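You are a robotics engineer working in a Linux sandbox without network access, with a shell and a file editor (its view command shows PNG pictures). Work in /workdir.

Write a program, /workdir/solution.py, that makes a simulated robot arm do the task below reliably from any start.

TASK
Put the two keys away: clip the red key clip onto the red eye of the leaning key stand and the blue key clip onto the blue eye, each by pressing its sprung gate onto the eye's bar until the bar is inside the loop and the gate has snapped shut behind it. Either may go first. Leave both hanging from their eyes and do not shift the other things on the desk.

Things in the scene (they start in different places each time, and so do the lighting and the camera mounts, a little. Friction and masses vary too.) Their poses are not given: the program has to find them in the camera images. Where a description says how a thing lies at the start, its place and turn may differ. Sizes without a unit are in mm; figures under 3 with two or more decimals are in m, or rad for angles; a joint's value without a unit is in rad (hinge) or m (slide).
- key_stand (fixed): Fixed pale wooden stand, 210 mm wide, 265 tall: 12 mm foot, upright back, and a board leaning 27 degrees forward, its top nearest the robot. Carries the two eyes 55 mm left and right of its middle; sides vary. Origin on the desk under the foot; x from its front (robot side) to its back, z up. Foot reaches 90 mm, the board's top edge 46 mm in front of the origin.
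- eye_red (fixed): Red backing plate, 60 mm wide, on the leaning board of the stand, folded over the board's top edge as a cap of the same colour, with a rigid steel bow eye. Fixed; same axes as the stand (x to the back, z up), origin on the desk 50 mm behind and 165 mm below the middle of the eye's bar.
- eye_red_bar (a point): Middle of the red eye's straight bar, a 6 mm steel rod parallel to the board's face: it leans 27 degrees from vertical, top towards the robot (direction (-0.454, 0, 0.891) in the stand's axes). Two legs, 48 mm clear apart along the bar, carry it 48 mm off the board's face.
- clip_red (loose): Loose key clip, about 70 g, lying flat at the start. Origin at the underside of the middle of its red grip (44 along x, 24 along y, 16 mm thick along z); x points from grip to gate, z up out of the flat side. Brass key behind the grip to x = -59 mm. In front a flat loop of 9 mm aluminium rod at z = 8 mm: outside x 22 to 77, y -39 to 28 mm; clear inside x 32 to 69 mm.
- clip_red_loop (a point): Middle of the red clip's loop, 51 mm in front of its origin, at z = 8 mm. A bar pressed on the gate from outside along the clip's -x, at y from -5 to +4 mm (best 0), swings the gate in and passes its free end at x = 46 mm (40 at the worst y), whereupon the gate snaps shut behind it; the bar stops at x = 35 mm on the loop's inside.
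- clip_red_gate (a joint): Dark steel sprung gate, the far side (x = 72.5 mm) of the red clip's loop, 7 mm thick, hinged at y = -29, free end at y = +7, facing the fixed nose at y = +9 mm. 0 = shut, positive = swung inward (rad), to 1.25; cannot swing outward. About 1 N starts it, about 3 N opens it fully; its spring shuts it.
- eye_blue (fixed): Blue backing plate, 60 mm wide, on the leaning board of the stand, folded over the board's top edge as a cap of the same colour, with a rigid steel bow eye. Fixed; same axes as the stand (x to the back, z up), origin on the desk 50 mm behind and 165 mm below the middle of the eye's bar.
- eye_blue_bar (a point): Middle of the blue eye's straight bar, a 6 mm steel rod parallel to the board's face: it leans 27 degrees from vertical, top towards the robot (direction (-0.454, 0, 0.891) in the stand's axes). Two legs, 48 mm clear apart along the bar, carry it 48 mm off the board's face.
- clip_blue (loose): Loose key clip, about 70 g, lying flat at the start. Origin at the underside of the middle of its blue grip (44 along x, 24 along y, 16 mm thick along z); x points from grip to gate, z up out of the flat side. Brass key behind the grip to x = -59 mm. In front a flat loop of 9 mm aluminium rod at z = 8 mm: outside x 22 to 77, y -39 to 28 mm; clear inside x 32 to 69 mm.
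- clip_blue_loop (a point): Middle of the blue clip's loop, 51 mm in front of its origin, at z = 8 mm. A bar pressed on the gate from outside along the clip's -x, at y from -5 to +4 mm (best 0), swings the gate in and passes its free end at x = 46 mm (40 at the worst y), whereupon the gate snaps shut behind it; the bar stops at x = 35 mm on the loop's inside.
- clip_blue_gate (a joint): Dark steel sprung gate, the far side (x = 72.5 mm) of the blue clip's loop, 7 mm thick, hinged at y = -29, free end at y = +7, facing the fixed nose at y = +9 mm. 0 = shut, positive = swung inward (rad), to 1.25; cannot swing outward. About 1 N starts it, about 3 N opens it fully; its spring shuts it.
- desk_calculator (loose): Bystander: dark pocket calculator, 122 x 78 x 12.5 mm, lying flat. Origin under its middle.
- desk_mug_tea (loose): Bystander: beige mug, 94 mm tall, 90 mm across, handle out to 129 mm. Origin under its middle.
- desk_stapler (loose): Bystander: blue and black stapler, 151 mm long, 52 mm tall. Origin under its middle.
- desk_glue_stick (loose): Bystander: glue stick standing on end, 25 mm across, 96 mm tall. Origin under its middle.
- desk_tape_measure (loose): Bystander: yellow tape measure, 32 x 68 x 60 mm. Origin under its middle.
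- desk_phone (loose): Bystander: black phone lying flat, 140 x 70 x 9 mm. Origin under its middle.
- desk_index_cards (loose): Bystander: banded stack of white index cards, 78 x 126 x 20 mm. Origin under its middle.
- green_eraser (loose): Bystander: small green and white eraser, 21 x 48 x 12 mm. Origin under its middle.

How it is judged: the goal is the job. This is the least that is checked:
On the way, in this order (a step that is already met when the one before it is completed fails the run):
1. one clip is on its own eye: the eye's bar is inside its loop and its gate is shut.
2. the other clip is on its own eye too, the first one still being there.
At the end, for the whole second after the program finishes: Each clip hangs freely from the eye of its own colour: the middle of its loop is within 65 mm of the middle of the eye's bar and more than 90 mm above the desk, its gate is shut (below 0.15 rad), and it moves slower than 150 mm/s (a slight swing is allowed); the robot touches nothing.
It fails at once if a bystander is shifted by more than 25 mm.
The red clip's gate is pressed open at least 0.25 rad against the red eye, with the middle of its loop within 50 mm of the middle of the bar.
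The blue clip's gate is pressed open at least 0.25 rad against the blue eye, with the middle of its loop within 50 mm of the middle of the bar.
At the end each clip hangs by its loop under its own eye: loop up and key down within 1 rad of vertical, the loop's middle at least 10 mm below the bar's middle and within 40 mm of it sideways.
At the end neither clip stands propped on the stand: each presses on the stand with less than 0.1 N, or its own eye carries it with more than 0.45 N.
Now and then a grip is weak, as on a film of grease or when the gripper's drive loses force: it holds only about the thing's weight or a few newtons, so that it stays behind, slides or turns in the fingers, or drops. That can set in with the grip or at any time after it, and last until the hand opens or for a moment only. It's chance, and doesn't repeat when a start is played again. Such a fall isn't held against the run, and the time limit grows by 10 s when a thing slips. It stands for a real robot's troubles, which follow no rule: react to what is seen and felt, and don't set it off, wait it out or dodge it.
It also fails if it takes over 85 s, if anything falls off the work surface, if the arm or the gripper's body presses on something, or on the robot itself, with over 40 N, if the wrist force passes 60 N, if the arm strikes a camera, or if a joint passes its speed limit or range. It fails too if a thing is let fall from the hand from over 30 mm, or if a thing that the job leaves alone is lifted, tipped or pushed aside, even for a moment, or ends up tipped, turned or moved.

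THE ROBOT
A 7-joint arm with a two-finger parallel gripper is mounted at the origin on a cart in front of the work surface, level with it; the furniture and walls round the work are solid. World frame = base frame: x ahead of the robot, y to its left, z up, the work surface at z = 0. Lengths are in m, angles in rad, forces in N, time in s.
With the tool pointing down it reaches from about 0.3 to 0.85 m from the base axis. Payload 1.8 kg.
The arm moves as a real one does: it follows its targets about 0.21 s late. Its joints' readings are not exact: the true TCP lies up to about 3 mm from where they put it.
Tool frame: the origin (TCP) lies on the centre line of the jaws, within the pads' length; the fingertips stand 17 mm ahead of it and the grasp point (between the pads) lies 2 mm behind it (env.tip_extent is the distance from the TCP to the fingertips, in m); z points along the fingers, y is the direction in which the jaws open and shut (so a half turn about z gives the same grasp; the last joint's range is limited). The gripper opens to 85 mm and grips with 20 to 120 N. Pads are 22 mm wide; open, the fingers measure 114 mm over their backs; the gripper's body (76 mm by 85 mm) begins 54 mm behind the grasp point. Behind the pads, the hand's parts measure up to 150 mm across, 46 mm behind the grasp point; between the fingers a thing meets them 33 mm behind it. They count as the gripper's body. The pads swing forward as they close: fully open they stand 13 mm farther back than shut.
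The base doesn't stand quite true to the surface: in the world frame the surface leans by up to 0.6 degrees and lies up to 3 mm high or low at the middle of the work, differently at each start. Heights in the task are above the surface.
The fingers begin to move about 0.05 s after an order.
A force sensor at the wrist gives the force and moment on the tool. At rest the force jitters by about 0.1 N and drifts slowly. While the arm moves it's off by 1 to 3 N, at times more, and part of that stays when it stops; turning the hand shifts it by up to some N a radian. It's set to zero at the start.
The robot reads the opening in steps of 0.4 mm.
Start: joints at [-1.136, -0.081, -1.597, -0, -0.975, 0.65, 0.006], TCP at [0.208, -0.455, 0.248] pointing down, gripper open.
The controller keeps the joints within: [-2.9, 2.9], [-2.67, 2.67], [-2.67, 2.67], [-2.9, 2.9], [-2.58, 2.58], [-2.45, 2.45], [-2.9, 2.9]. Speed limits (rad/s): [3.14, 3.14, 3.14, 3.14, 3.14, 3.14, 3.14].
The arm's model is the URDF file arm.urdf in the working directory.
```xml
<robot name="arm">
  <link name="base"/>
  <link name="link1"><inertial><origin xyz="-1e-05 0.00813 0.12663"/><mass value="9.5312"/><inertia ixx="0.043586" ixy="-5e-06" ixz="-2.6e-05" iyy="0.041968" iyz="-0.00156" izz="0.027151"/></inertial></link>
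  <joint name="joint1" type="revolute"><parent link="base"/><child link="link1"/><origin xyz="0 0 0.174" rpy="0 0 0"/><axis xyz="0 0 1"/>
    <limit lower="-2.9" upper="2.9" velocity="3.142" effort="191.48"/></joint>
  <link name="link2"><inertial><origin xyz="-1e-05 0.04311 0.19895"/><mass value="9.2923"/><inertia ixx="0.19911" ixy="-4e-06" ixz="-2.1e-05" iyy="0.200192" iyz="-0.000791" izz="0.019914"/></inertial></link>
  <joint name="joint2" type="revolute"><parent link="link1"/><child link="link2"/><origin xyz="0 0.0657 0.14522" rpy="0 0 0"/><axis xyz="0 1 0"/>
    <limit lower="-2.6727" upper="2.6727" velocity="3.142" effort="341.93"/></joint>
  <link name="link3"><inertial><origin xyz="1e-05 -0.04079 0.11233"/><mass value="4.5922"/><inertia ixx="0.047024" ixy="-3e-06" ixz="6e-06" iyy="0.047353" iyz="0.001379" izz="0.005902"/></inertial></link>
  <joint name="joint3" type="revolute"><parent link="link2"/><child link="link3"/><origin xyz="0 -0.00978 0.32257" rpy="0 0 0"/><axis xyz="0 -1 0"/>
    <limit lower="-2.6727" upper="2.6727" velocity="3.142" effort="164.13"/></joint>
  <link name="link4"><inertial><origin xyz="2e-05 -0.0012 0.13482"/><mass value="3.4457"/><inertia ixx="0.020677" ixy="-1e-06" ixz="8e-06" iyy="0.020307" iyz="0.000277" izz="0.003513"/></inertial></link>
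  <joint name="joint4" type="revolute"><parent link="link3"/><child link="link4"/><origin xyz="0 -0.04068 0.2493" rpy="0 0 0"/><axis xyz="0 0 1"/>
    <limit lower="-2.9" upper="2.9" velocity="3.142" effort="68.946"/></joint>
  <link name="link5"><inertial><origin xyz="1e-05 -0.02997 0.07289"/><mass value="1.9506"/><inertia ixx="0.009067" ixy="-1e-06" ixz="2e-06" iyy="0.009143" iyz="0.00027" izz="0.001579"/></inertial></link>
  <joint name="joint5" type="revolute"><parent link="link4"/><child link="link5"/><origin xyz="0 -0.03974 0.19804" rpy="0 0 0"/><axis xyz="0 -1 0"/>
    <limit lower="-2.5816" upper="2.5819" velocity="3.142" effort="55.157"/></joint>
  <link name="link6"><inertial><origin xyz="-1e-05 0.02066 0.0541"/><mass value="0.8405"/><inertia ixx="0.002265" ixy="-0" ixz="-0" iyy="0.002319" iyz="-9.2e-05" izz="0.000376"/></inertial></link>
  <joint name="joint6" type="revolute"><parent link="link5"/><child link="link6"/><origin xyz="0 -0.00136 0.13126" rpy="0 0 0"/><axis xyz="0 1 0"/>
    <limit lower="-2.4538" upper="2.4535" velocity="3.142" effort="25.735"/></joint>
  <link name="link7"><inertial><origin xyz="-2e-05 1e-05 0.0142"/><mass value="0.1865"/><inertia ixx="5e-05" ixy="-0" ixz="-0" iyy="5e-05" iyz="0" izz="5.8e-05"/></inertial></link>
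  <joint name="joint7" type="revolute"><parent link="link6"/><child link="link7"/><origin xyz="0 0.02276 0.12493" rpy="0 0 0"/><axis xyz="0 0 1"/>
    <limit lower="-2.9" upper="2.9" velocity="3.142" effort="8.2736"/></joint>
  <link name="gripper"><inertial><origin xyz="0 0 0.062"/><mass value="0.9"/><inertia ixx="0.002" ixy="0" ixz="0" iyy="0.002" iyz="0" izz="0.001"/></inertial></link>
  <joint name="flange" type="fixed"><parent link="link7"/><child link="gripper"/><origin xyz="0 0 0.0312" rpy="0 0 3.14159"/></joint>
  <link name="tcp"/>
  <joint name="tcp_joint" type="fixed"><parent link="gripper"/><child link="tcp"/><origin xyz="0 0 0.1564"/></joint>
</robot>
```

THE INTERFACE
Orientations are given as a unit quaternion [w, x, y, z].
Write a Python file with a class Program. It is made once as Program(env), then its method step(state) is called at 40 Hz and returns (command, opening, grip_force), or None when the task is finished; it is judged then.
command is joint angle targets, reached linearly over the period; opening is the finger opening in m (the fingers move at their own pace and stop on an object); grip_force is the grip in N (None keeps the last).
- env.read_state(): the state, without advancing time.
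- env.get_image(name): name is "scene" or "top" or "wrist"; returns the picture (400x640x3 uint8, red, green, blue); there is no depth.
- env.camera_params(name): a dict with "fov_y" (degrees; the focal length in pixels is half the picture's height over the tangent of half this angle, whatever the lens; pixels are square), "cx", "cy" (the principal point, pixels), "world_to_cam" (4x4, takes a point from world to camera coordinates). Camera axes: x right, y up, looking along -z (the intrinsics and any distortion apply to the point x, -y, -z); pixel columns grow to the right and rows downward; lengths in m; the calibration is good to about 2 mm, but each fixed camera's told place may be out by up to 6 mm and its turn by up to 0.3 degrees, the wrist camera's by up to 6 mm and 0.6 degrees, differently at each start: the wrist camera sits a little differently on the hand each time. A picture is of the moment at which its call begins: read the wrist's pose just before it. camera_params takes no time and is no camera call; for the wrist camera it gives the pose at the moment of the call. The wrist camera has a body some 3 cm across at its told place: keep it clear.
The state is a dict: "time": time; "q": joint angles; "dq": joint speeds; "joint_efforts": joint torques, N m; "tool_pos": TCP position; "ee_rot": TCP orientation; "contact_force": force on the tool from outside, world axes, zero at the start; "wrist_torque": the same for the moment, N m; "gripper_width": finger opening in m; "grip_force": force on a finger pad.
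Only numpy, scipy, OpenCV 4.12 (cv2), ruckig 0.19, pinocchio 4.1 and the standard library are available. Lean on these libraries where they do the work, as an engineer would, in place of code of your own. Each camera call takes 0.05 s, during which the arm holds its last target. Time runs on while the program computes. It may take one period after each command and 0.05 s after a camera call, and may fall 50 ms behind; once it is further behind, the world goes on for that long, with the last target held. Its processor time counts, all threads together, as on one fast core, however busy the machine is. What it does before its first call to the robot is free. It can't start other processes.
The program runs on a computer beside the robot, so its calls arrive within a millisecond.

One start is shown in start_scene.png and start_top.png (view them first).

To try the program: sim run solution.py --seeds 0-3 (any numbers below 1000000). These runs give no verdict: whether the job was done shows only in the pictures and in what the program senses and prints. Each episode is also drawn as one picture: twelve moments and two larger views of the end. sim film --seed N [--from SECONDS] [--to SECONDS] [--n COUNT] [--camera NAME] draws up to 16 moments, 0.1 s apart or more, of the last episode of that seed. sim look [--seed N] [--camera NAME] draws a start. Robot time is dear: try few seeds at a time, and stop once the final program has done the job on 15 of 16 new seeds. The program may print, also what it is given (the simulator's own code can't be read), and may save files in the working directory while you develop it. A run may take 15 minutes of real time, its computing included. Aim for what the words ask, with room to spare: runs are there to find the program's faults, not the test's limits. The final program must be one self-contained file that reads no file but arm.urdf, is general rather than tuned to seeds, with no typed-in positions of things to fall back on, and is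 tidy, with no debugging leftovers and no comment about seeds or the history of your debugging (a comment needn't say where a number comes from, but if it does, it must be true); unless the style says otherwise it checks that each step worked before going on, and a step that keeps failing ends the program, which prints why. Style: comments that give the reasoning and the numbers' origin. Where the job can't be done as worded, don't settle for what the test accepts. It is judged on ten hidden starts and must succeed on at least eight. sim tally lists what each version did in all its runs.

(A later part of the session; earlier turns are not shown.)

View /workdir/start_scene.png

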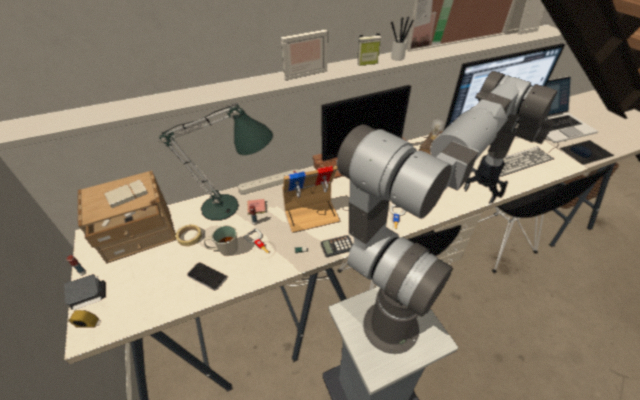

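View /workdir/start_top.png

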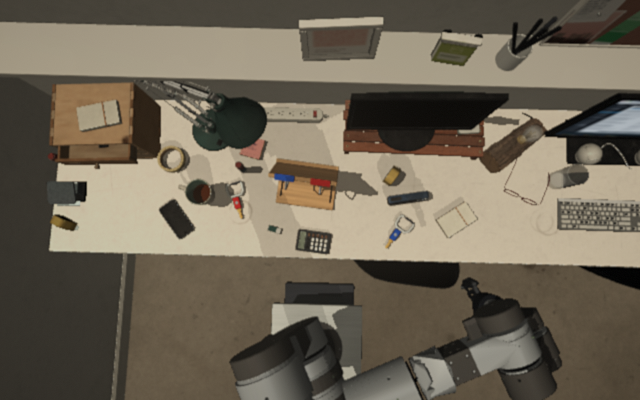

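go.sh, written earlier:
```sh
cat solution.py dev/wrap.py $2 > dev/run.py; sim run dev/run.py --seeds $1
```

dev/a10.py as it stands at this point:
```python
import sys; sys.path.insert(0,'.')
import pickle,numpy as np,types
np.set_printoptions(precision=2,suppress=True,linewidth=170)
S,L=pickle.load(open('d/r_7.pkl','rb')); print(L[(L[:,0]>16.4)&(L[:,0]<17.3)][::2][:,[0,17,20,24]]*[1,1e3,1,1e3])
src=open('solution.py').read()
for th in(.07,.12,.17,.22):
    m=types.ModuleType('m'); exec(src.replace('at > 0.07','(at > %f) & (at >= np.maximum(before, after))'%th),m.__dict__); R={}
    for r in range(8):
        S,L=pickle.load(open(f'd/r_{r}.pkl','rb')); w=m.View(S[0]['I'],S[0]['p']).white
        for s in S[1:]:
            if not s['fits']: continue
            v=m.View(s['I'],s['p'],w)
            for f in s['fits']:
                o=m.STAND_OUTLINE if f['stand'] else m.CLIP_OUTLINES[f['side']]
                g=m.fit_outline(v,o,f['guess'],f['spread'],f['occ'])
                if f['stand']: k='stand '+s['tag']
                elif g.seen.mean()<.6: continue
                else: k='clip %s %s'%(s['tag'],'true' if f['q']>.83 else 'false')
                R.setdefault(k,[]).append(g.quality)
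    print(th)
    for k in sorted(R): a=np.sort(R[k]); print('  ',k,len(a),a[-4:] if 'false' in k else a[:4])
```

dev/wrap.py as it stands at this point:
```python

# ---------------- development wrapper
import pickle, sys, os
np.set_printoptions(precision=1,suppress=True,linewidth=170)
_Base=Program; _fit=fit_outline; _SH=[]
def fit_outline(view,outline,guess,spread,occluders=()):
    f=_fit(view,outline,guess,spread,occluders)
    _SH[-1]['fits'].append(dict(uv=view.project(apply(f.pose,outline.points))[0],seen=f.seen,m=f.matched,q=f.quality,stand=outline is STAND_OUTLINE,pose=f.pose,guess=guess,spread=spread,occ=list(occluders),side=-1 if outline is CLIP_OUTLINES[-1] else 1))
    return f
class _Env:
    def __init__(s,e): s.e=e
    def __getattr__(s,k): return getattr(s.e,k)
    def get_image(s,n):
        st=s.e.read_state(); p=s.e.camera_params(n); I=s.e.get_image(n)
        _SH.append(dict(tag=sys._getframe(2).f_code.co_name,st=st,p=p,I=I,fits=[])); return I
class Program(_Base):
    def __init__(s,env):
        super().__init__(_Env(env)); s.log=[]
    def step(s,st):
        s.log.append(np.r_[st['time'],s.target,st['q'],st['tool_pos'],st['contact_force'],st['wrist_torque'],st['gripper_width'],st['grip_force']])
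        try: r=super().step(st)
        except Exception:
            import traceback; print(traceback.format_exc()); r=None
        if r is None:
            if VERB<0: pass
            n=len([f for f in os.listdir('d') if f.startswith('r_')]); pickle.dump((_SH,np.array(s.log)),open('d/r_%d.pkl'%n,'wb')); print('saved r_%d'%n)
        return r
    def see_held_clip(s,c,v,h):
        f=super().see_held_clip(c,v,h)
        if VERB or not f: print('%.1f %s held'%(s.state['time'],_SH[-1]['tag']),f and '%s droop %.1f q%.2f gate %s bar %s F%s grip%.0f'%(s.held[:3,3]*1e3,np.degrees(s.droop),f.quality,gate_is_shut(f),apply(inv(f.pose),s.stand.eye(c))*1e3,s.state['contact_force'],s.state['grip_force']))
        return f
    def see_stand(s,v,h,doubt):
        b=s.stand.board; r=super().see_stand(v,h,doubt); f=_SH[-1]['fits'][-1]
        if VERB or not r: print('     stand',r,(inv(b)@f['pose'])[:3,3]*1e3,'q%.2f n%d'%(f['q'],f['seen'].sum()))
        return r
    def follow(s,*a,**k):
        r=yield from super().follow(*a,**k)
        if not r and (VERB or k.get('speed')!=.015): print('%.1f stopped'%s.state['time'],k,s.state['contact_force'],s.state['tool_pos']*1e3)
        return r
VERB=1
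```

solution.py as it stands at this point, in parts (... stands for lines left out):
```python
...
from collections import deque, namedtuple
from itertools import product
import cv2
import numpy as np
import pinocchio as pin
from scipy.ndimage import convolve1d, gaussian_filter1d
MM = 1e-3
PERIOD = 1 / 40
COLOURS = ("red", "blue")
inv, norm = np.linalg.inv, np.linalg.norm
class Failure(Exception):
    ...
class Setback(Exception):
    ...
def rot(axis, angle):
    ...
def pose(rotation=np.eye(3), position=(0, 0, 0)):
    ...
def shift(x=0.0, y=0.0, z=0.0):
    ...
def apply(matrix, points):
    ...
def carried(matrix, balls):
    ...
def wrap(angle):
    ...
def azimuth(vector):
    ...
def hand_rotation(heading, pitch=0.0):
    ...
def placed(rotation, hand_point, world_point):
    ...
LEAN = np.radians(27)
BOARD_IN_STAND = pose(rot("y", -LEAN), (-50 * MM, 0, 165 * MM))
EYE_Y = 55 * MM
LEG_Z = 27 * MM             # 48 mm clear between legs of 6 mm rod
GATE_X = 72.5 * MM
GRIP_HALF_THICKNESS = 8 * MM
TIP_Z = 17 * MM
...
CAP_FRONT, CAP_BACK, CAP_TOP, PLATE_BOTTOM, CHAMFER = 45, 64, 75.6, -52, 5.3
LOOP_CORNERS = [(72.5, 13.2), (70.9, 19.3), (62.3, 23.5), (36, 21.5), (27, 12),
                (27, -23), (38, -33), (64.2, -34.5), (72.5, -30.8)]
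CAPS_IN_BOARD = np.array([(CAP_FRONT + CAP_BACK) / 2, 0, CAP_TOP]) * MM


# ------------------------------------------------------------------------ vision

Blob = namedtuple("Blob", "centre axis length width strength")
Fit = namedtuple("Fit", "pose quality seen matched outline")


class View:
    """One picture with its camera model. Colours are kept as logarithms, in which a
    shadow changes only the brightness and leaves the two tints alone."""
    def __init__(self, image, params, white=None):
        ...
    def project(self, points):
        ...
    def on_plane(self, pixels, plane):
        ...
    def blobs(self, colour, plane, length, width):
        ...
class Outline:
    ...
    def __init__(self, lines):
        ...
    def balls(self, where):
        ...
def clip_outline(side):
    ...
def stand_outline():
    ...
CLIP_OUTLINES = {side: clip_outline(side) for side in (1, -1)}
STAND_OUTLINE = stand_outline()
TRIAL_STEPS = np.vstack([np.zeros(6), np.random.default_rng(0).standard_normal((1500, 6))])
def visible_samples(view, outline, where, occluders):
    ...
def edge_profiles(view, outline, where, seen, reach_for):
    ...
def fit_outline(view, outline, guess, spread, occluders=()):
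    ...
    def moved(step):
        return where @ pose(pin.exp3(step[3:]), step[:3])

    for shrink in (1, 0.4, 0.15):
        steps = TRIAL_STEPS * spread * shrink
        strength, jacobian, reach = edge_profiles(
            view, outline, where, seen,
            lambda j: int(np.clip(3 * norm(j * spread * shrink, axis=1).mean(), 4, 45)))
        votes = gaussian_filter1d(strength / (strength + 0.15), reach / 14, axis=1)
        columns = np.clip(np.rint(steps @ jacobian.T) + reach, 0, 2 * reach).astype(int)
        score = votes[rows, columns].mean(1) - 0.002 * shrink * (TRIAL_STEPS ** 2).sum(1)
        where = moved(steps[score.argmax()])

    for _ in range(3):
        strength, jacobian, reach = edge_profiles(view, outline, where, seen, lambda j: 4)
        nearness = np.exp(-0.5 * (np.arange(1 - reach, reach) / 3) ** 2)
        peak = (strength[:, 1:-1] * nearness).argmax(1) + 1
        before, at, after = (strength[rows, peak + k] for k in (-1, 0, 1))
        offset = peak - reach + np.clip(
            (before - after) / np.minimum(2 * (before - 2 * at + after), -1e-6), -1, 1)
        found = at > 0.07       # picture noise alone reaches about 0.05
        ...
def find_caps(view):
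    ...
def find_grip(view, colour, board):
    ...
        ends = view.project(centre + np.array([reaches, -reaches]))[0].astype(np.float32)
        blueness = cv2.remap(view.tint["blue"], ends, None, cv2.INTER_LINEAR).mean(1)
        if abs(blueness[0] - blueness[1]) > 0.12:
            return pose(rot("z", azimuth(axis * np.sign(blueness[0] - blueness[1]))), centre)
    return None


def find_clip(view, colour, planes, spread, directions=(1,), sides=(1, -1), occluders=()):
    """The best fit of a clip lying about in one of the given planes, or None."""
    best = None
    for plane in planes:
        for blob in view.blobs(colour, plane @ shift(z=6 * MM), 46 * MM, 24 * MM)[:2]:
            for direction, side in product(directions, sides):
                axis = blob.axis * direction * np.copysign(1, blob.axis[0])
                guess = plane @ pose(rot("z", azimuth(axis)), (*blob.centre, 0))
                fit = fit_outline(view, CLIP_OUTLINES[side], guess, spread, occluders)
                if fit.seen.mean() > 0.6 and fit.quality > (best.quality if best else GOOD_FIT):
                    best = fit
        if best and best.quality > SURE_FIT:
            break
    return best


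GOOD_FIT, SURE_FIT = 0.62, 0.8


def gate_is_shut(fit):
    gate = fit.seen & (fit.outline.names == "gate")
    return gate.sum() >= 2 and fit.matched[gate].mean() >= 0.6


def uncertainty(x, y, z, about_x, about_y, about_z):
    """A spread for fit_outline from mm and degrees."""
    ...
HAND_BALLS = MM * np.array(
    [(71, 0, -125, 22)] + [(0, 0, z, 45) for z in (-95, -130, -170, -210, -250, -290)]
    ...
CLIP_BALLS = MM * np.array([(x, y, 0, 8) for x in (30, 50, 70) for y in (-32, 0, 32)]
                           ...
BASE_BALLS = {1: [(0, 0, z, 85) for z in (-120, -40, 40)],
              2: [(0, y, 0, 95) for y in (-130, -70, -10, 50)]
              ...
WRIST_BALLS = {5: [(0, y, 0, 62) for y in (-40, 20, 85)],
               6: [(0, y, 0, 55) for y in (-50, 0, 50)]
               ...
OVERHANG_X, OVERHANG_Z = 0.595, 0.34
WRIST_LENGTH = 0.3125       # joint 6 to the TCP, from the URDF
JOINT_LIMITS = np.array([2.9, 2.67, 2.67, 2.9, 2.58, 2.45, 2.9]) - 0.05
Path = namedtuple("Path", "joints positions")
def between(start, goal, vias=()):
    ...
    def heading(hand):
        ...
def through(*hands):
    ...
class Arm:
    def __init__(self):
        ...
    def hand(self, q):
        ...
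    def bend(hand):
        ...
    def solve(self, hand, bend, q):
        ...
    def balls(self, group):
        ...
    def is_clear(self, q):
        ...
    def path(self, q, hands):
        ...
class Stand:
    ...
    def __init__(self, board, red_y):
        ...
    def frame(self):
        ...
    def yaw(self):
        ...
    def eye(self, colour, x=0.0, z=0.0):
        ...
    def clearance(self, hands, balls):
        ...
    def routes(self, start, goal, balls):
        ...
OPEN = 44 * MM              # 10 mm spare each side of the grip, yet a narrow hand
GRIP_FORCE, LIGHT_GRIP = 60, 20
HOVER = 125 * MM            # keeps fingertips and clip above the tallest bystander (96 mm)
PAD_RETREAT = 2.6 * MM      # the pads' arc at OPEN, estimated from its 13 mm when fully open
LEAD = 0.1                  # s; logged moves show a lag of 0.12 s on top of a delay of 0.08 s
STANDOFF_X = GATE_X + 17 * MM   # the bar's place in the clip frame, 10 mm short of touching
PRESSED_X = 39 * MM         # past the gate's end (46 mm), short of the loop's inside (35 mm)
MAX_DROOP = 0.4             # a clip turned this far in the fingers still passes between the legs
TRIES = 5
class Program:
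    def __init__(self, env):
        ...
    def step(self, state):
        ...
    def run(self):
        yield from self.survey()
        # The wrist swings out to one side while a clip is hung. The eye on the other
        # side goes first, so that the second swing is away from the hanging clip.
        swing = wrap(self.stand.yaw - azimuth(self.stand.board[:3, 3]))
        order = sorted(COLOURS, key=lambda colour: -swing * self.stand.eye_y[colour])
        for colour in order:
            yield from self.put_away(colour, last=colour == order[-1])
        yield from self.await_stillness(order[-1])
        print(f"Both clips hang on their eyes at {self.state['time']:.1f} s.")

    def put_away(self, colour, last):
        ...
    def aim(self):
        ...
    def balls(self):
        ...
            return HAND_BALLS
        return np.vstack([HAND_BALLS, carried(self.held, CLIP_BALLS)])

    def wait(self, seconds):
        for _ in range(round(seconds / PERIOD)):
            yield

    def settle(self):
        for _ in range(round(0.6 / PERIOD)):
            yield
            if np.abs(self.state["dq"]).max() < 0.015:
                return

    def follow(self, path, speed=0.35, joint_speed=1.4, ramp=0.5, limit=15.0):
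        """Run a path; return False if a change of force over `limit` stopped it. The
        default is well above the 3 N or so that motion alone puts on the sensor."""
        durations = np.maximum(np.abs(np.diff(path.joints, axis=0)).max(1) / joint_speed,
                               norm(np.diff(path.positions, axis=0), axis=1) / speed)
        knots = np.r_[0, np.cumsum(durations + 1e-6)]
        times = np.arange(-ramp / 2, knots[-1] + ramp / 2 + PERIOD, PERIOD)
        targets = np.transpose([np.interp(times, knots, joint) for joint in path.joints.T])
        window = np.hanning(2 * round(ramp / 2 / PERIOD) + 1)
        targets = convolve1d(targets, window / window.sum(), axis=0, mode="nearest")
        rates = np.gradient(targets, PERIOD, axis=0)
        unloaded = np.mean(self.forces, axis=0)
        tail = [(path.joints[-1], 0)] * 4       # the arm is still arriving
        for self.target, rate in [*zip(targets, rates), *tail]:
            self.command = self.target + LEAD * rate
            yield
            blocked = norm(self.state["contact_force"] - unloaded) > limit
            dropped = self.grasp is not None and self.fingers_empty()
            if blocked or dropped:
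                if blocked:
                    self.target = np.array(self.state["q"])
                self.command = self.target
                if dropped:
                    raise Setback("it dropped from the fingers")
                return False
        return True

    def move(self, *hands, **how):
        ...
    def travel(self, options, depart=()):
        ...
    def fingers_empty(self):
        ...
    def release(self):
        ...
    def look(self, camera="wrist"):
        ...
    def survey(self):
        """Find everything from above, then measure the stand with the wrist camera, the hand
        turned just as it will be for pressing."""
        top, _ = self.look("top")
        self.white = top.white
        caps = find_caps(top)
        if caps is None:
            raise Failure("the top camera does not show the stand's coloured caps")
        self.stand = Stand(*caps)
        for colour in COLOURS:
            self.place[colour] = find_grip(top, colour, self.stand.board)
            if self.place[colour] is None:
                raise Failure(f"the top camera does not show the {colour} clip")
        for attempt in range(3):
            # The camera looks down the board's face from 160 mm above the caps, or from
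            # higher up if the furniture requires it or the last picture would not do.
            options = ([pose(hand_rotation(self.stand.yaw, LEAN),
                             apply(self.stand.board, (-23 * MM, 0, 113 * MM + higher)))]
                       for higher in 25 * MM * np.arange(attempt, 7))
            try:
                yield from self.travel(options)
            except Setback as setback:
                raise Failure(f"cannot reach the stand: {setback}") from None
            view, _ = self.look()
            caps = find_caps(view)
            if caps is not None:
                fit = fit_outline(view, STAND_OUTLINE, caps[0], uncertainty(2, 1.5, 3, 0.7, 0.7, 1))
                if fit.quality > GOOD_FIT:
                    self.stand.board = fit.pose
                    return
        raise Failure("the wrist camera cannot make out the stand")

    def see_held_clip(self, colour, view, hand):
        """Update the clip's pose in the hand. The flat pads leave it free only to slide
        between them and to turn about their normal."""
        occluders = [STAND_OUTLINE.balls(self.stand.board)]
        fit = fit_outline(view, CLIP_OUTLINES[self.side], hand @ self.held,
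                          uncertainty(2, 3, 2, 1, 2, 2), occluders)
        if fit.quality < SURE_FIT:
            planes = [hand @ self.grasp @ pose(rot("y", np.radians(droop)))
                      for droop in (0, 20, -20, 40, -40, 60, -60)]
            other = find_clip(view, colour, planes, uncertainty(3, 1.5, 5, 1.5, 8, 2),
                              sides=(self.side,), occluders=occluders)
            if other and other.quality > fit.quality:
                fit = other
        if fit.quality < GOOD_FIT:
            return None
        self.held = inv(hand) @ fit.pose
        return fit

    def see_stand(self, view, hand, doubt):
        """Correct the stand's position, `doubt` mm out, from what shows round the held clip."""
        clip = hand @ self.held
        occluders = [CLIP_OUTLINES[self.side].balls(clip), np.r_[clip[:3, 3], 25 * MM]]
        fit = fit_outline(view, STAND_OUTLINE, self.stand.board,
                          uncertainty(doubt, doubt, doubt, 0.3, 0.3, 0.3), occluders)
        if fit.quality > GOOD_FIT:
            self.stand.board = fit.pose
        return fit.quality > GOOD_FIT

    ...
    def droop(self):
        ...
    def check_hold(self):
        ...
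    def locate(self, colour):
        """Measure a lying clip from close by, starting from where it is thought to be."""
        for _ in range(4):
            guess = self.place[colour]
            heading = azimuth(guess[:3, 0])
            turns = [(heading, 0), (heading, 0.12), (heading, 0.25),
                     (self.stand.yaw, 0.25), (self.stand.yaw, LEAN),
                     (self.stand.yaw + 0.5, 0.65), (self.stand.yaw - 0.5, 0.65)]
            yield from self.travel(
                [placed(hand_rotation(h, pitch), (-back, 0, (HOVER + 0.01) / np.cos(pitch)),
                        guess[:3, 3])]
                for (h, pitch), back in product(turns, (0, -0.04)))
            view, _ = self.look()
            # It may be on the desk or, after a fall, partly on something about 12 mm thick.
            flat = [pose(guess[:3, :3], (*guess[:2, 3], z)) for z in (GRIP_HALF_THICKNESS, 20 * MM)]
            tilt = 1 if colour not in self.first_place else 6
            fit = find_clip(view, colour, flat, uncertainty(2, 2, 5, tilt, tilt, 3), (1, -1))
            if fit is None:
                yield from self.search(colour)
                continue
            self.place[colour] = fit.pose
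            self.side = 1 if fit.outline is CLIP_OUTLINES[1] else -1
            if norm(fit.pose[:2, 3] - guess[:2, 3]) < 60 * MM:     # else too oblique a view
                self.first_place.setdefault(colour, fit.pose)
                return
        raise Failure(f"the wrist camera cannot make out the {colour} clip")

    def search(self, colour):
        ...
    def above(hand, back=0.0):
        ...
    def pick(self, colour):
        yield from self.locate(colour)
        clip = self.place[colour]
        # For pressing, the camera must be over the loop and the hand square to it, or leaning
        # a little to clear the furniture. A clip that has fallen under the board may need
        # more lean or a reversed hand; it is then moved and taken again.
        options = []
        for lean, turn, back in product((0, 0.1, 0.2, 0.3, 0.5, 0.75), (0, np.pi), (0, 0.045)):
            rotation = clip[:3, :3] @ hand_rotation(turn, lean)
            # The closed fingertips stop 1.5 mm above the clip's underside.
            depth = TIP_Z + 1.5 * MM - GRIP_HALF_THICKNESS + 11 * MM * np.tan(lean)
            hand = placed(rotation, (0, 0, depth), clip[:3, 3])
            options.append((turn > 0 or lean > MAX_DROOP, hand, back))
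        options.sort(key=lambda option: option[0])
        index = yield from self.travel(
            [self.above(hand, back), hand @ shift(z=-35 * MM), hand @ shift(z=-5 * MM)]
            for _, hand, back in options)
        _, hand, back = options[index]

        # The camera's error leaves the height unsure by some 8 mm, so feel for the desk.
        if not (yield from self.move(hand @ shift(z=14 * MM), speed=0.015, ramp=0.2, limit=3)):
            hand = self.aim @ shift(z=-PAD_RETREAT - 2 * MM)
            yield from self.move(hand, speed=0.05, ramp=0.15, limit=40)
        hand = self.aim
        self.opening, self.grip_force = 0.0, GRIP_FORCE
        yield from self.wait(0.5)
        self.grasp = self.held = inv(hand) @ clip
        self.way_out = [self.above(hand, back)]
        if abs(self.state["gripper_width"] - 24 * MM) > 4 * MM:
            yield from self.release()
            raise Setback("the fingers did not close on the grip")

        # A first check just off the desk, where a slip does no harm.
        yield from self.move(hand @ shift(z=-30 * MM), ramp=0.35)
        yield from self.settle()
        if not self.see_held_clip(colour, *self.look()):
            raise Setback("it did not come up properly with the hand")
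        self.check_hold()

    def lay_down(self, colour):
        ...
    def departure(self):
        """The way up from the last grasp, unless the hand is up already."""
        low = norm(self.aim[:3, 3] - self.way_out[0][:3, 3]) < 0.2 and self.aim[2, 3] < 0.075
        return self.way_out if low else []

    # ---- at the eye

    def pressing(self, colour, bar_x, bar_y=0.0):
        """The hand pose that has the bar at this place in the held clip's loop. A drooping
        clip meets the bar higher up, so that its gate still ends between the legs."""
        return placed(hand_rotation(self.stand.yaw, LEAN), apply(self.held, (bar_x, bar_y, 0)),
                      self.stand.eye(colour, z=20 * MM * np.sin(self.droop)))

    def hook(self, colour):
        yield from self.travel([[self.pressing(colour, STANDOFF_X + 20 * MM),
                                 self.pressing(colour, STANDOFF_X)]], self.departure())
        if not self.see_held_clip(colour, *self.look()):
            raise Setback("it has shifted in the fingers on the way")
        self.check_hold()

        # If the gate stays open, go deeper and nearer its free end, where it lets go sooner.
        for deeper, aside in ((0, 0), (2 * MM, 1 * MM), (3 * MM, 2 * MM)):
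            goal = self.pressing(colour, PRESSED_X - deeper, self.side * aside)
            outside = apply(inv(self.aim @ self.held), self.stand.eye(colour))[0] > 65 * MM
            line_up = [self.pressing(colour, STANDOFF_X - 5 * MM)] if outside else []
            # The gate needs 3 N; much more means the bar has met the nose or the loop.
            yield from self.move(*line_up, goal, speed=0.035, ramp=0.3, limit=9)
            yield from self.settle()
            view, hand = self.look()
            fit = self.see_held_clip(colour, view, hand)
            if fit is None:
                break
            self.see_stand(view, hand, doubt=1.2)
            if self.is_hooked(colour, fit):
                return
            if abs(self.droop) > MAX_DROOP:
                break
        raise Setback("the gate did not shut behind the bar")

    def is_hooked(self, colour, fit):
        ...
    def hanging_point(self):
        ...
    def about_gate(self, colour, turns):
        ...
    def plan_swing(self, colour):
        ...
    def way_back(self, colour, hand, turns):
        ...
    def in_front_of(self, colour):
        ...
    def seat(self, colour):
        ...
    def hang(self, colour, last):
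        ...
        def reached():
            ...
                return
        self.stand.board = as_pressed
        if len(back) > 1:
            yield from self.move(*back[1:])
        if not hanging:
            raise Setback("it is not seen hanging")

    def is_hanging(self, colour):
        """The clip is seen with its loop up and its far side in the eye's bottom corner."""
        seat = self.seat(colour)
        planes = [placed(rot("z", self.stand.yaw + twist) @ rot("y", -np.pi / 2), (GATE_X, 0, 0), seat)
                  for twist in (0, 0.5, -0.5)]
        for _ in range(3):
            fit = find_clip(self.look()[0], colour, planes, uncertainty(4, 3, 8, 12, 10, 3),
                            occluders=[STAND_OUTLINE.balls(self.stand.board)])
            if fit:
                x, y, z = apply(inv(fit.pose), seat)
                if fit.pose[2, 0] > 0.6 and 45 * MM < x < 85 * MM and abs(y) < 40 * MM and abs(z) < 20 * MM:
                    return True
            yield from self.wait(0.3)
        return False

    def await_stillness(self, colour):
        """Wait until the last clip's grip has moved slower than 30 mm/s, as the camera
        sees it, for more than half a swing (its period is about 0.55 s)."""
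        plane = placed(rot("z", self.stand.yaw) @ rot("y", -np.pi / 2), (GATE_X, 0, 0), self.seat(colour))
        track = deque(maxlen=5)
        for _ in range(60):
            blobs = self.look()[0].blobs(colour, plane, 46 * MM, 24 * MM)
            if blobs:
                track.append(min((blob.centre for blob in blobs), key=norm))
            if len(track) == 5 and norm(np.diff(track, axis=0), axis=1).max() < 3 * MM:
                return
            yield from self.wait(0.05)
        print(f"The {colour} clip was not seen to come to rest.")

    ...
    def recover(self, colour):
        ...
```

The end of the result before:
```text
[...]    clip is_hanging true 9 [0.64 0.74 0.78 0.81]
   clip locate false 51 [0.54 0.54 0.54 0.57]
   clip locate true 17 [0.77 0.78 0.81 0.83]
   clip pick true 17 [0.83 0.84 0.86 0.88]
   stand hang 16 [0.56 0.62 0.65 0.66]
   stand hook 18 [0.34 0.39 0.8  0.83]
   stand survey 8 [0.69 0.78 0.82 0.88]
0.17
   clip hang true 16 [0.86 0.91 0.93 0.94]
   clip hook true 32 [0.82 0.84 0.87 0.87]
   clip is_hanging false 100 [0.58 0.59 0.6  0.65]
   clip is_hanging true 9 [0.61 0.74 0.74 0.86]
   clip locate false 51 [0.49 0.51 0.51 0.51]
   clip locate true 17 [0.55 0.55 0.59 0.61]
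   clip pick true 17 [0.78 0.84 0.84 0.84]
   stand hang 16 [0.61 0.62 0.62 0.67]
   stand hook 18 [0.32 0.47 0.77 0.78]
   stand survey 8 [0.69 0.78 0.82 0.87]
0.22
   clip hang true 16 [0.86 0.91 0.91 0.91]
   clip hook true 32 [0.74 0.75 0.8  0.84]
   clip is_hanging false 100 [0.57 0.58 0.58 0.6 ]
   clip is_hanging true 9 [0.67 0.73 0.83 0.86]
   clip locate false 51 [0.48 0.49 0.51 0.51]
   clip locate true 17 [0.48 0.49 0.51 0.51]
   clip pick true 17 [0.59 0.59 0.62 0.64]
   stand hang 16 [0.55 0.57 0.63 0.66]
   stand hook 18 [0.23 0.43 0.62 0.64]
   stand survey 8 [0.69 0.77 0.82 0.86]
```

```bash
cd /workdir; python3 - <<'E'
import pickle,numpy as np
from solution import *
np.set_printoptions(precision=2,suppress=True,linewidth=170)
S,L=pickle.load(open('d/r_7.pkl','rb')); a=Arm()
for l in L[(L[:,0]>16.3)&(L[:,0]<17.3)][::2]: print('%.2f'%l[0],a.hand(l[1:8])[:3,3]*1e3,l[15:18]*1e3,l[18:21],(l[8:15]-l[1:8])*1e3)
out=[]
for r in range(8):
    S,L=pickle.load(open(f'd/r_{r}.pkl','rb')); s=S[1]; f=s['fits'][0]; J=s['I'][:200,:,::-1].copy(); print(r,f['q'])
    for u,a,b in zip(f['uv'],f['seen'],f['m']):
        if a: cv2.circle(J,tuple(np.rint(u).astype(int)),1,(0,255,0) if b else (255,0,255),-1)
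    out.append(cv2.resize(J,None,fx=1.5,fy=1.5))
cv2.imwrite('m.png',np.vstack([np.hstack(out[i:i+2]) for i in range(0,8,2)]))
E
sed -i "s/(at > %f) & (at >= np.maximum(before, after))/(at > %f)/; s/for th in(.07,.12,.17,.22)/for th in(.07,.1,.13)/; /^S,L=pickle.load(open('d\/r_7/d" dev/a10.py; python3 dev/a10.py
```

View /workdir/m.png

```text
16.32 [458.73  49.8   18.47] [458.95  49.85  19.93] [0.23 0.71 0.2 ] [ 0.01 -1.76  1.42  0.04 -1.56  1.61 -0.03]
16.38 [458.63  49.79  17.72] [458.85  49.83  19.18] [ 0.1   0.53 -0.08] [-0.01 -1.76  1.42  0.03 -1.56  1.61 -0.02]
16.43 [458.52  49.79  16.98] [458.75  49.82  18.44] [ 0.15  0.76 -0.14] [-0.01 -1.77  1.42  0.02 -1.57  1.61 -0.02]
16.48 [458.42  49.78  16.24] [458.64  49.81  17.7 ] [ 0.17  0.54 -0.26] [-0.01 -1.78  1.4   0.01 -1.57  1.6  -0.02]
16.52 [458.32  49.78  15.5 ] [458.57  49.8   16.98] [0.27 0.36 2.38] [-0.02 -1.83  1.4  -0.01 -1.55  1.61 -0.  ]
16.57 [458.61  49.79  16.85] [458.65  49.79  16.87] [-0.68  0.8   5.07] [ 0.01  0.12  0.17 -0.02  0.16  0.32  0.08]
16.62 [458.62  49.79  16.95] [458.65  49.78  16.7 ] [-1.07  0.89  9.9 ] [ 0.09  0.72  0.15 -0.12  0.67  0.45  0.21]
16.68 [458.79  49.8   18.19] [458.66  49.78  16.72] [-1.26  0.83  8.97] [ 0.06  2.23 -0.98 -0.06  2.07 -0.79  0.17]
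16.73 [459.08  49.81  20.33] [458.66  49.79  16.72] [-1.2   0.6   9.22] [ 0.17  4.93 -2.95 -0.11  4.52 -2.97  0.21]
16.77 [459.21  49.81  21.34] [458.66  49.78  16.72] [-1.14  0.82  9.04] [ 0.11  6.13 -3.95 -0.04  5.66 -4.06  0.17]
16.82 [459.21  49.81  21.41] [458.65  49.79  16.74] [-1.22  0.64  8.2 ] [ 0.16  6.04 -4.14 -0.06  5.78 -4.15  0.16]
16.88 [459.21  49.81  21.41] [458.64  49.8   16.84] [-0.84  0.57  5.72] [ 0.14  5.67 -4.36 -0.02  5.88 -4.01  0.06]
16.93 [459.21  49.81  21.41] [458.63  49.79  16.84] [-0.7   0.65  5.39] [ 0.14  5.6  -4.42 -0.02  5.95 -3.96  0.04]
16.98 [459.21  49.81  21.41] [458.63  49.79  16.85] [-0.5   0.59  5.24] [ 0.13  5.6  -4.39 -0.01  5.98 -3.88  0.03]
17.02 [459.21  49.81  21.41] [459.77  48.24  17.32] [ 1.64 -3.52  6.71] [-0.73  5.28 -3.64 -3.17  6.46 -4.45  0.69]
17.07 [459.21  49.81  21.41] [460.74  47.41  17.71] [ 2.54 -5.35 10.65] [-1.02  4.93 -3.08 -5.14  6.95 -5.07  0.86]
17.12 [459.21  49.81  21.41] [460.4   48.41  18.09] [ 0.47 -0.68 23.34] [ 0.07  4.31 -2.93 -3.84  6.61 -3.93 -0.27]
17.18 [459.21  49.81  21.41] [460.38  48.66  18.26] [ 0.29 -0.09 17.88] [ 0.24  3.9  -2.97 -3.41  6.49 -3.82  0.52]
17.23 [459.21  49.81  21.41] [460.39  48.63  18.29] [ 0.1  1.2 15. ] [-0.05  3.89 -2.89 -3.14  6.42 -3.77  0.33]
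17.27 [459.21  49.81  21.41] [460.39  48.66  18.3 ] [ 0.15  0.03 14.29] [ 0.24  3.85 -2.94 -3.41  6.42 -3.8   0.54]
0 0.9689922480620154
1 0.9844961240310077
2 0.890625
3 0.9694656488549618
4 0.9767441860465116
5 0.8515625
6 0.96875
7 0.9083969465648855
0.07
   clip hang true 16 [0.98 0.98 0.98 0.99]
   clip hook true 32 [0.95 0.97 0.97 0.97]
   clip is_hanging false 100 [0.69 0.71 0.77 0.83]
   clip is_hanging true 9 [0.84 0.91 0.95 0.97]
   clip locate false 51 [0.64 0.64 0.64 0.65]
   clip locate true 17 [0.86 0.9  0.91 0.93]
   clip pick true 17 [0.9  0.91 0.93 0.93]
   stand hang 16 [0.74 0.74 0.75 0.77]
   stand hook 18 [0.45 0.66 0.83 0.89]
   stand survey 8 [0.85 0.89 0.91 0.97]
0.1
   clip hang true 16 [0.98 0.98 0.98 0.99]
   clip hook true 32 [0.95 0.97 0.97 0.97]
   clip is_hanging false 100 [0.75 0.84 0.95 0.95]
   clip is_hanging true 9 [0.85 0.91 0.94 0.95]
   clip locate false 51 [0.59 0.61 0.62 0.64]
   clip locate true 17 [0.86 0.9  0.91 0.93]
   clip pick true 17 [0.9  0.91 0.93 0.93]
   stand hang 16 [0.72 0.73 0.75 0.77]
   stand hook 18 [0.42 0.68 0.83 0.86]
   stand survey 8 [0.85 0.89 0.91 0.96]
0.13
   clip hang true 16 [0.98 0.98 0.98 0.98]
   clip hook true 32 [0.95 0.96 0.97 0.97]
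   clip is_hanging false 100 [0.88 0.94 0.95 0.95]
   clip is_hanging true 9 [0.84 0.91 0.94 0.95]
   clip locate false 51 [0.57 0.58 0.58 0.58]
   clip locate true 17 [0.78 0.8  0.86 0.88]
   clip pick true 17 [0.9  0.91 0.93 0.93]
   stand hang 16 [0.67 0.71 0.75 0.75]
   stand hook 18 [0.39 0.6  0.8  0.86]
   stand survey 8 [0.85 0.89 0.91 0.95]
```

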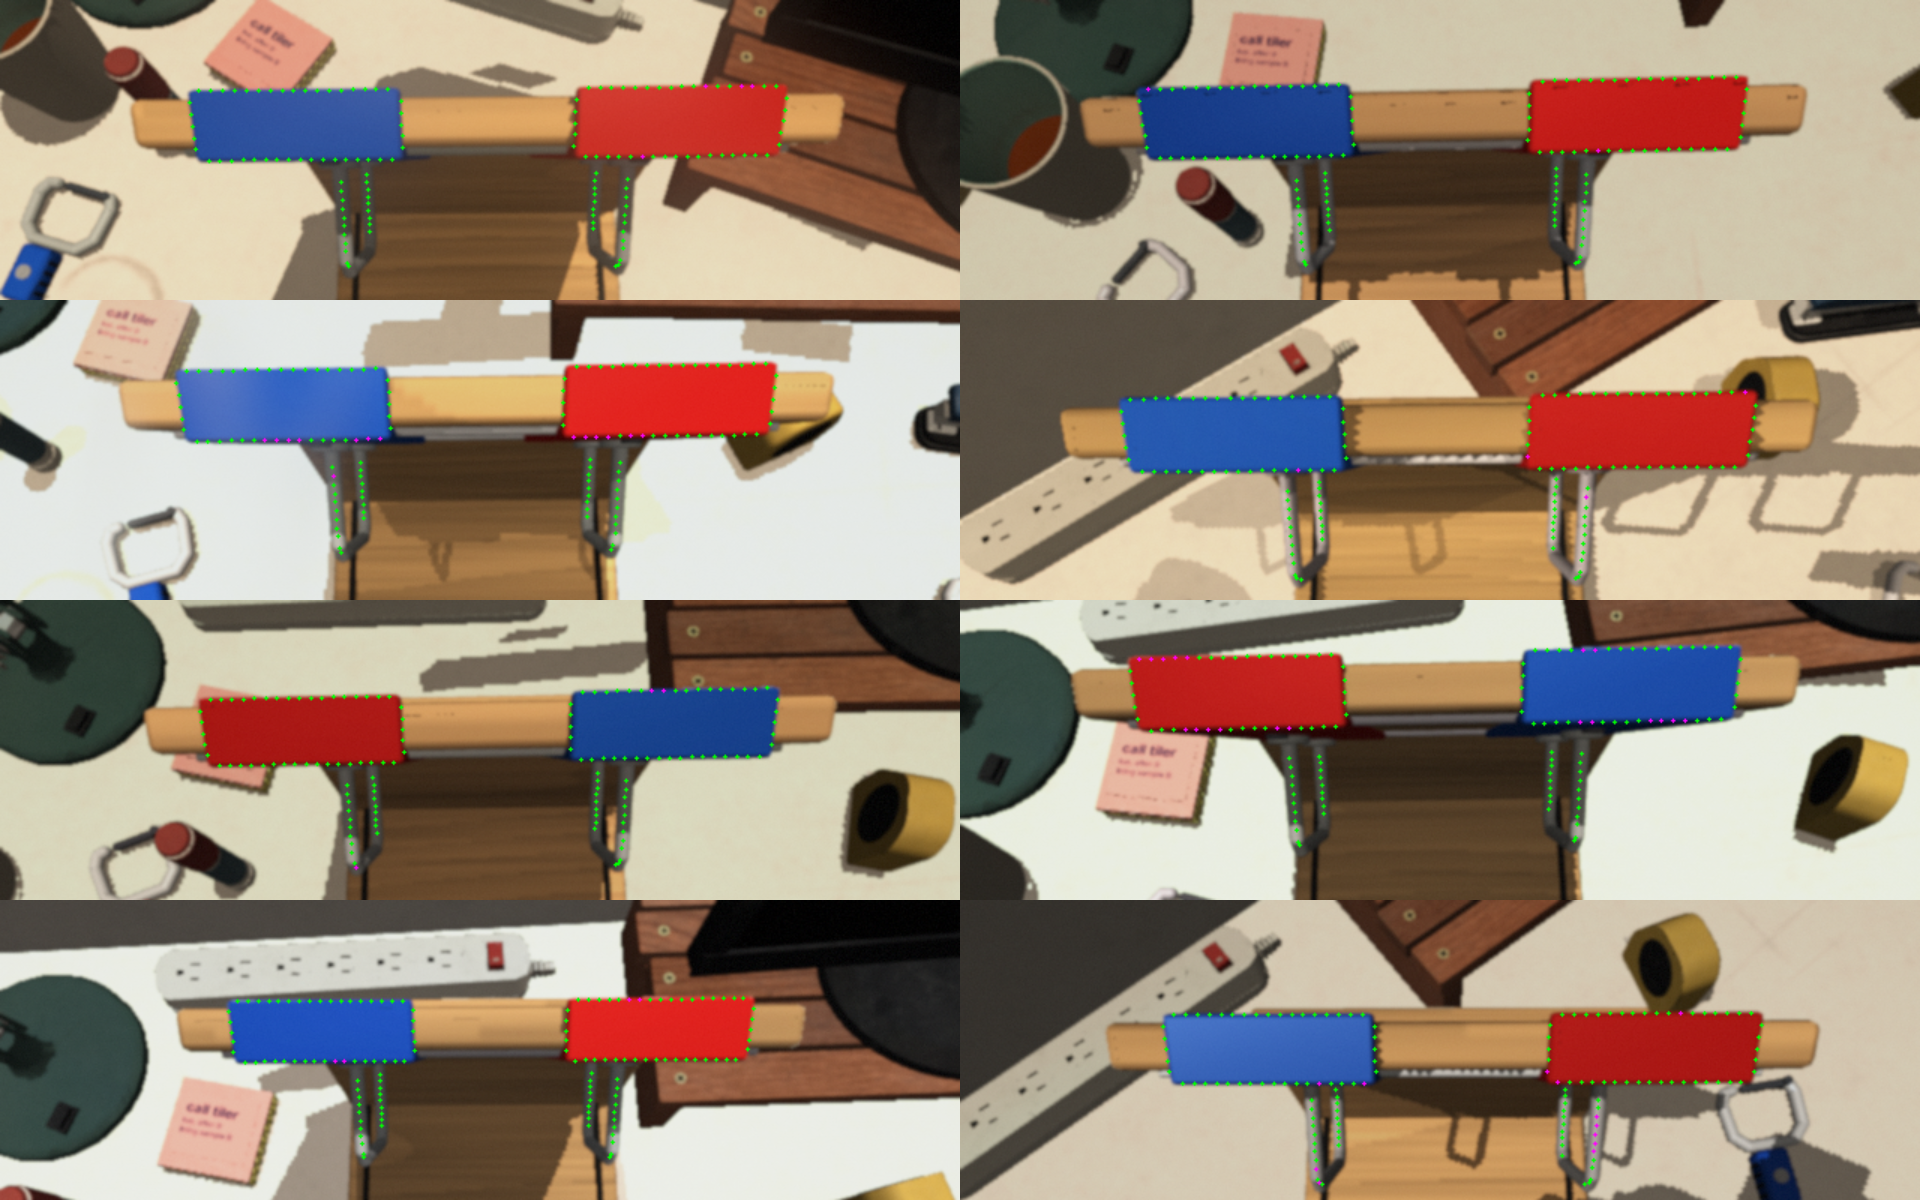

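```bash
cd /workdir; cat > dev/ed.py <<'E'
s=open('solution.py').read()
def rep(a,b,n=1):
    global s
    assert s.count(a)==n,(a,s.count(a)); s=s.replace(a,b)
def span(a,b,new):
    global s
    i=s.index(a); j=s.index(b,i); s=s[:i]+new+s[j:]
def save(): open('solution.py','w').write(s)
E
python3 - <<'E'
exec(open('dev/ed.py').read())
span("    def settle(self):","    def follow(",'''    def settle(self):
        """Wait for the hand to arrive. Joint friction can hold it some mm short, so the
        error that remains is ordered a second time."""
        for _ in range(round(0.8 / PERIOD)):
            self.command = 2 * self.target - self.state["q"]
            yield
            miss = norm(self.state["tool_pos"] - self.aim[:3, 3])
            if miss < 0.8 * MM and np.abs(self.state["dq"]).max() < 0.015:
                break
        self.command = self.target

''')
rep("found = at > 0.07       # picture noise alone reaches about 0.05","found = at > 0.1        # weaker edges are mostly wood grain and noise")
rep("GOOD_FIT, SURE_FIT = 0.62, 0.8\n\n\n","")
rep('''Blob = namedtuple''','''# In recorded pictures, right clip poses matched over 0.83 of their samples and wrong ones
# mostly under 0.65. The stand scores lower, as hanging clips hide parts of it.
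GOOD_FIT, SURE_FIT, GOOD_STAND_FIT = 0.7, 0.85, 0.62

Blob = namedtuple''')
rep('''                if fit.quality > GOOD_FIT:
                    self.stand.board = fit.pose''','''                if fit.quality > GOOD_FIT:
                    self.stand.board = fit.pose''')
rep('''        if fit.quality > GOOD_FIT:
            self.stand.board = fit.pose
        return fit.quality > GOOD_FIT''','''        if fit.quality > GOOD_STAND_FIT:
            self.stand.board = fit.pose''')
rep('''            yield from self.move(hand, speed=0.05, ramp=0.15, limit=40)
''','''            yield from self.move(hand, speed=0.05, ramp=0.15, limit=30)
        yield from self.settle()
''')
rep('''        yield from self.move(hand @ shift(z=-30 * MM), ramp=0.35)
        yield from self.settle()
''','''        yield from self.move(hand @ shift(z=-25 * MM), ramp=0.35, limit=30)
        yield from self.settle()
        if self.state["grip_force"] < GRIP_FORCE / 4:
            raise Setback("the fingers hardly press on it")
''')
span("    def is_hanging(","    def await_stillness",'''    def hanging_pose(self, colour, twist=0.0, swing=0.0):
        return placed(rot("z", self.stand.yaw + twist) @ rot("y", swing - np.pi / 2),
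                      (GATE_X, 0, 0), self.seat(colour))

    def is_hanging(self, colour):
        """The clip is seen with its loop up and its far side in the eye's bottom corner.
        It is still swinging, so several pictures may be needed."""
        planes = [self.hanging_pose(colour, twist, swing)
                  for twist, swing in ((0, 0), (0, -0.35), (0, 0.35), (0.5, 0), (-0.5, 0))]
        for _ in range(6):
            view, _ = self.look()
            for plane in planes:
                grips = view.blobs(colour, plane, 46 * MM, 24 * MM)
                if not any(norm(grip.centre) < 40 * MM for grip in grips):
                    continue
                fit = find_clip(view, colour, [plane], uncertainty(3, 2, 6, 10, 8, 3), within=40 * MM,
                                sides=(self.side,), occluders=[STAND_OUTLINE.balls(self.stand.board)])
                if fit and fit.pose[2, 0] > 0.6:
                    x, y, z = apply(inv(fit.pose), self.seat(colour)) / MM
                    if 55 < x < 85 and abs(y) < 40 and abs(z) < 15:
                        return True
            yield from self.wait(0.2)
        return False

''')
rep('''                grips = view.blobs(colour, plane, 46 * MM, 24 * MM)
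                if not any(norm(grip.centre) < 40 * MM for grip in grips):
                    continue
''','')
rep('''        plane = placed(rot("z", self.stand.yaw) @ rot("y", -np.pi / 2), (GATE_X, 0, 0), self.seat(colour))
''','''        plane = self.hanging_pose(colour)
''')
span("def find_clip(","            for direction, side in",'''def find_clip(view, colour, planes, spread, within, directions=(1,), sides=(1, -1), occluders=()):
    """The best fit, or None, of a clip that lies about in one of the given frames' x-y
    planes, `within` some distance of its origin."""
    best = None
    for plane in planes:
        grips = view.blobs(colour, plane @ shift(z=6 * MM), 46 * MM, 24 * MM)
        for blob in [grip for grip in grips if norm(grip.centre) < within][:3]:
''')
rep('''uncertainty(3, 1.5, 5, 1.5, 8, 2),
                              sides''','''uncertainty(3, 1.5, 5, 1.5, 8, 2), 40 * MM,
                              sides''')
rep("uncertainty(2, 2, 5, tilt, tilt, 3), (1, -1))","uncertainty(2, 2, 5, tilt, tilt, 3), 0.3, (1, -1))")
rep('''    def pressing(self, colour, bar_x, bar_y=0.0):''','''    def pressing(self, colour, bar_x, bar_y=-0.5 * MM):''')
rep("(bar_x, bar_y, 0)),","(bar_x, self.side * bar_y, 0)),")
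rep("for deeper, aside in ((0, 0), (2 * MM, 1 * MM), (3 * MM, 2 * MM)):","for deeper, bar_y in MM * np.array([(0, -0.5), (2, 1), (3, 2)]):")
rep("PRESSED_X - deeper, self.side * aside)","PRESSED_X - deeper, bar_y)")
save()
w=open('dev/wrap.py').read()
w=w.replace("r=super().see_stand(v,h,doubt); f=_SH[-1]['fits'][-1]","super().see_stand(v,h,doubt); f=_SH[-1]['fits'][-1]; r=f['q']>GOOD_STAND_FIT")
open('dev/wrap.py','w').write(w)
E
cat > dev/a11.py <<'E'
import sys; sys.path.insert(0,'.')
from solution import *; import pickle,time
for r in range(8):
    S,L=pickle.load(open(f'd/r_{r}.pkl','rb')); top=View(S[0]['I'],S[0]['p']); p=Program.__new__(Program); p.stand=Stand(*find_caps(top)); p.side=1; o=''; T=[]
    for s in S[1:]:
        st=[f for f in s['fits'] if f['stand']]
        if st: p.stand.board=st[-1]['pose']
        if s['tag'] in('is_hanging','await_stillness'):
            v=View(s['I'],s['p'],top.white); p.look=lambda:(v,None); c='red' if (apply(inv(p.stand.board),s['st']['tool_pos'])[1]*p.stand.eye_y['red'])>0 else 'blue'
            t=time.time(); g=p.is_hanging(c)
            try: next(g); o+='-'
            except StopIteration as e: o+='+'
            T.append(time.time()-t)
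    print(r,o,max(T))
E
python3 dev/a11.py
t(){ (cat dev/inj.py; echo "FAULTS=$2") > dev/f.py; sh dev/go.sh $1 dev/f.py; }; t 3 "[('hook',1,1.0,.0001,.1),('press',2,.8,.002,.4)]"
```

```text
0 +++++++++++++++++++++++++++++++++++++++ 0.17529940605163574
1 -+++++++++++++++++++++++++++++++++ 0.19597721099853516
2 +-++++++++++++++++++++++++++++++++++ 0.0765376091003418
3 ++++++++++++++++++++++++++++++++++ 0.03624749183654785
4 -++-+++++++++++++++++++++++++++++++++++ 0.14863300323486328
5 -+++++++++++++++++++++++++++++ 0.09976410865783691
6 --+++++++++++++++++++++++++++++++++++++++ 0.15996098518371582
7 ---+++++++++-+++++++++-++++++++++++++++++++++++++++++++ 0.09571337699890137
seed 3: ran (62.41 s, 0.18 s of it while the program computed)
  peaks (forces smoothed over 0.04 s; joint_speed as a share of its limit): {'wrist_N': 13.02, 'joint_speed': 0.45}
  printed:
    8.1 stopped {'speed': 0.015, 'ramp': 0.2, 'limit': 3} [-1.  -0.   5.9] [518.1 227.2  14.1]
    10.6 pick held [-0.1 -0.1 10.7] droop 5.3 q1.00 gate True bar [151.9 -98.6 130.1] F[-0.5 -0.2 -2.1] grip61
    11.8 s, blue clip: it dropped from the fingers
    16.5 stopped {'speed': 0.015, 'ramp': 0.2, 'limit': 3} [-0.7  0.2 11.7] [442.8 134.2  13.9]
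    18.4 pick held [0.6 0.1 9.7] droop -3.2 q1.00 gate True bar [109.1 -57.8 120.1] F[-0.6 -0.  -1.8] grip59
    20.7 hook held [0.7 0.1 9.5] droop -3.3 q1.00 gate True bar [89.7 -0.3  1.1] F[-0.7 -0.4 -1.4] grip59
    22.7 hook held [0.6 0.1 9.7] droop -3.1 q1.00 gate True bar [39.1 -0.7  1.6] F[-0.7 -0.2 -1.4] grip59
         stand True [ 2.1 -0.9 -0.4] q1.00 n29
    25.7 hang held [0.6 0.1 9.7] droop -3.3 q1.00 gate True bar [61.6  2.4 15. ] F[-0.3 -0.2 -1.5] grip59
         stand True [1.9 1.5 3.3] q0.90 n82
    33.5 stopped {'speed': 0.015, 'ramp': 0.2, 'limit': 3} [-1.4 -0.1  8. ] [ 453.2 -172.2   11.7]
    35.6 pick held [ 1.  -0.1 11.9] droop 2.9 q1.00 gate True bar [ 95.4 116.2 139.5] F[-0.9  0.2 -1.5] grip64
    37.5 hook held [ 1.1 -0.  11.8] droop 3.4 q0.99 gate True bar [89.7 -0.8  0.2] F[-0.3 -0.2 -0.8] grip64
    38.8 s, red clip: it dropped from the fingers
    48.9 pick held [ 1.3  0.  -0.7] droop 18.6 q0.97 gate True bar [ 73.2  24.8 123.9] F[-0.6  0.4 -1.1] grip60
    50.7 hook held [ 1.6 -0.  -1.1] droop 18.9 q0.99 gate True bar [91.2 -0.7 -6.1] F[-0.1  0.2 -1.1] grip60
    52.6 hook held [ 1.8 -0.  -1.4] droop 19.6 q0.97 gate True bar [41.1 -0.6 -5.9] F[-0.7  0.1 -0.8] grip60
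         stand True [-0.8  0.8  0.2] q0.96 n51
    55.9 hang held [ 1.9 -0.  -1.4] droop 19.8 q1.00 gate True bar [57.  -0.9 12.1] F[-0.5  0.1 -0.7] grip60
         stand True [2.1 0.8 2.5] q0.84 n137
    Both clips hang on their eyes at 61.1 s.
    saved r_8
seed 3 drawn, picture: /workdir/pics/film_13_3.png
1 run
```

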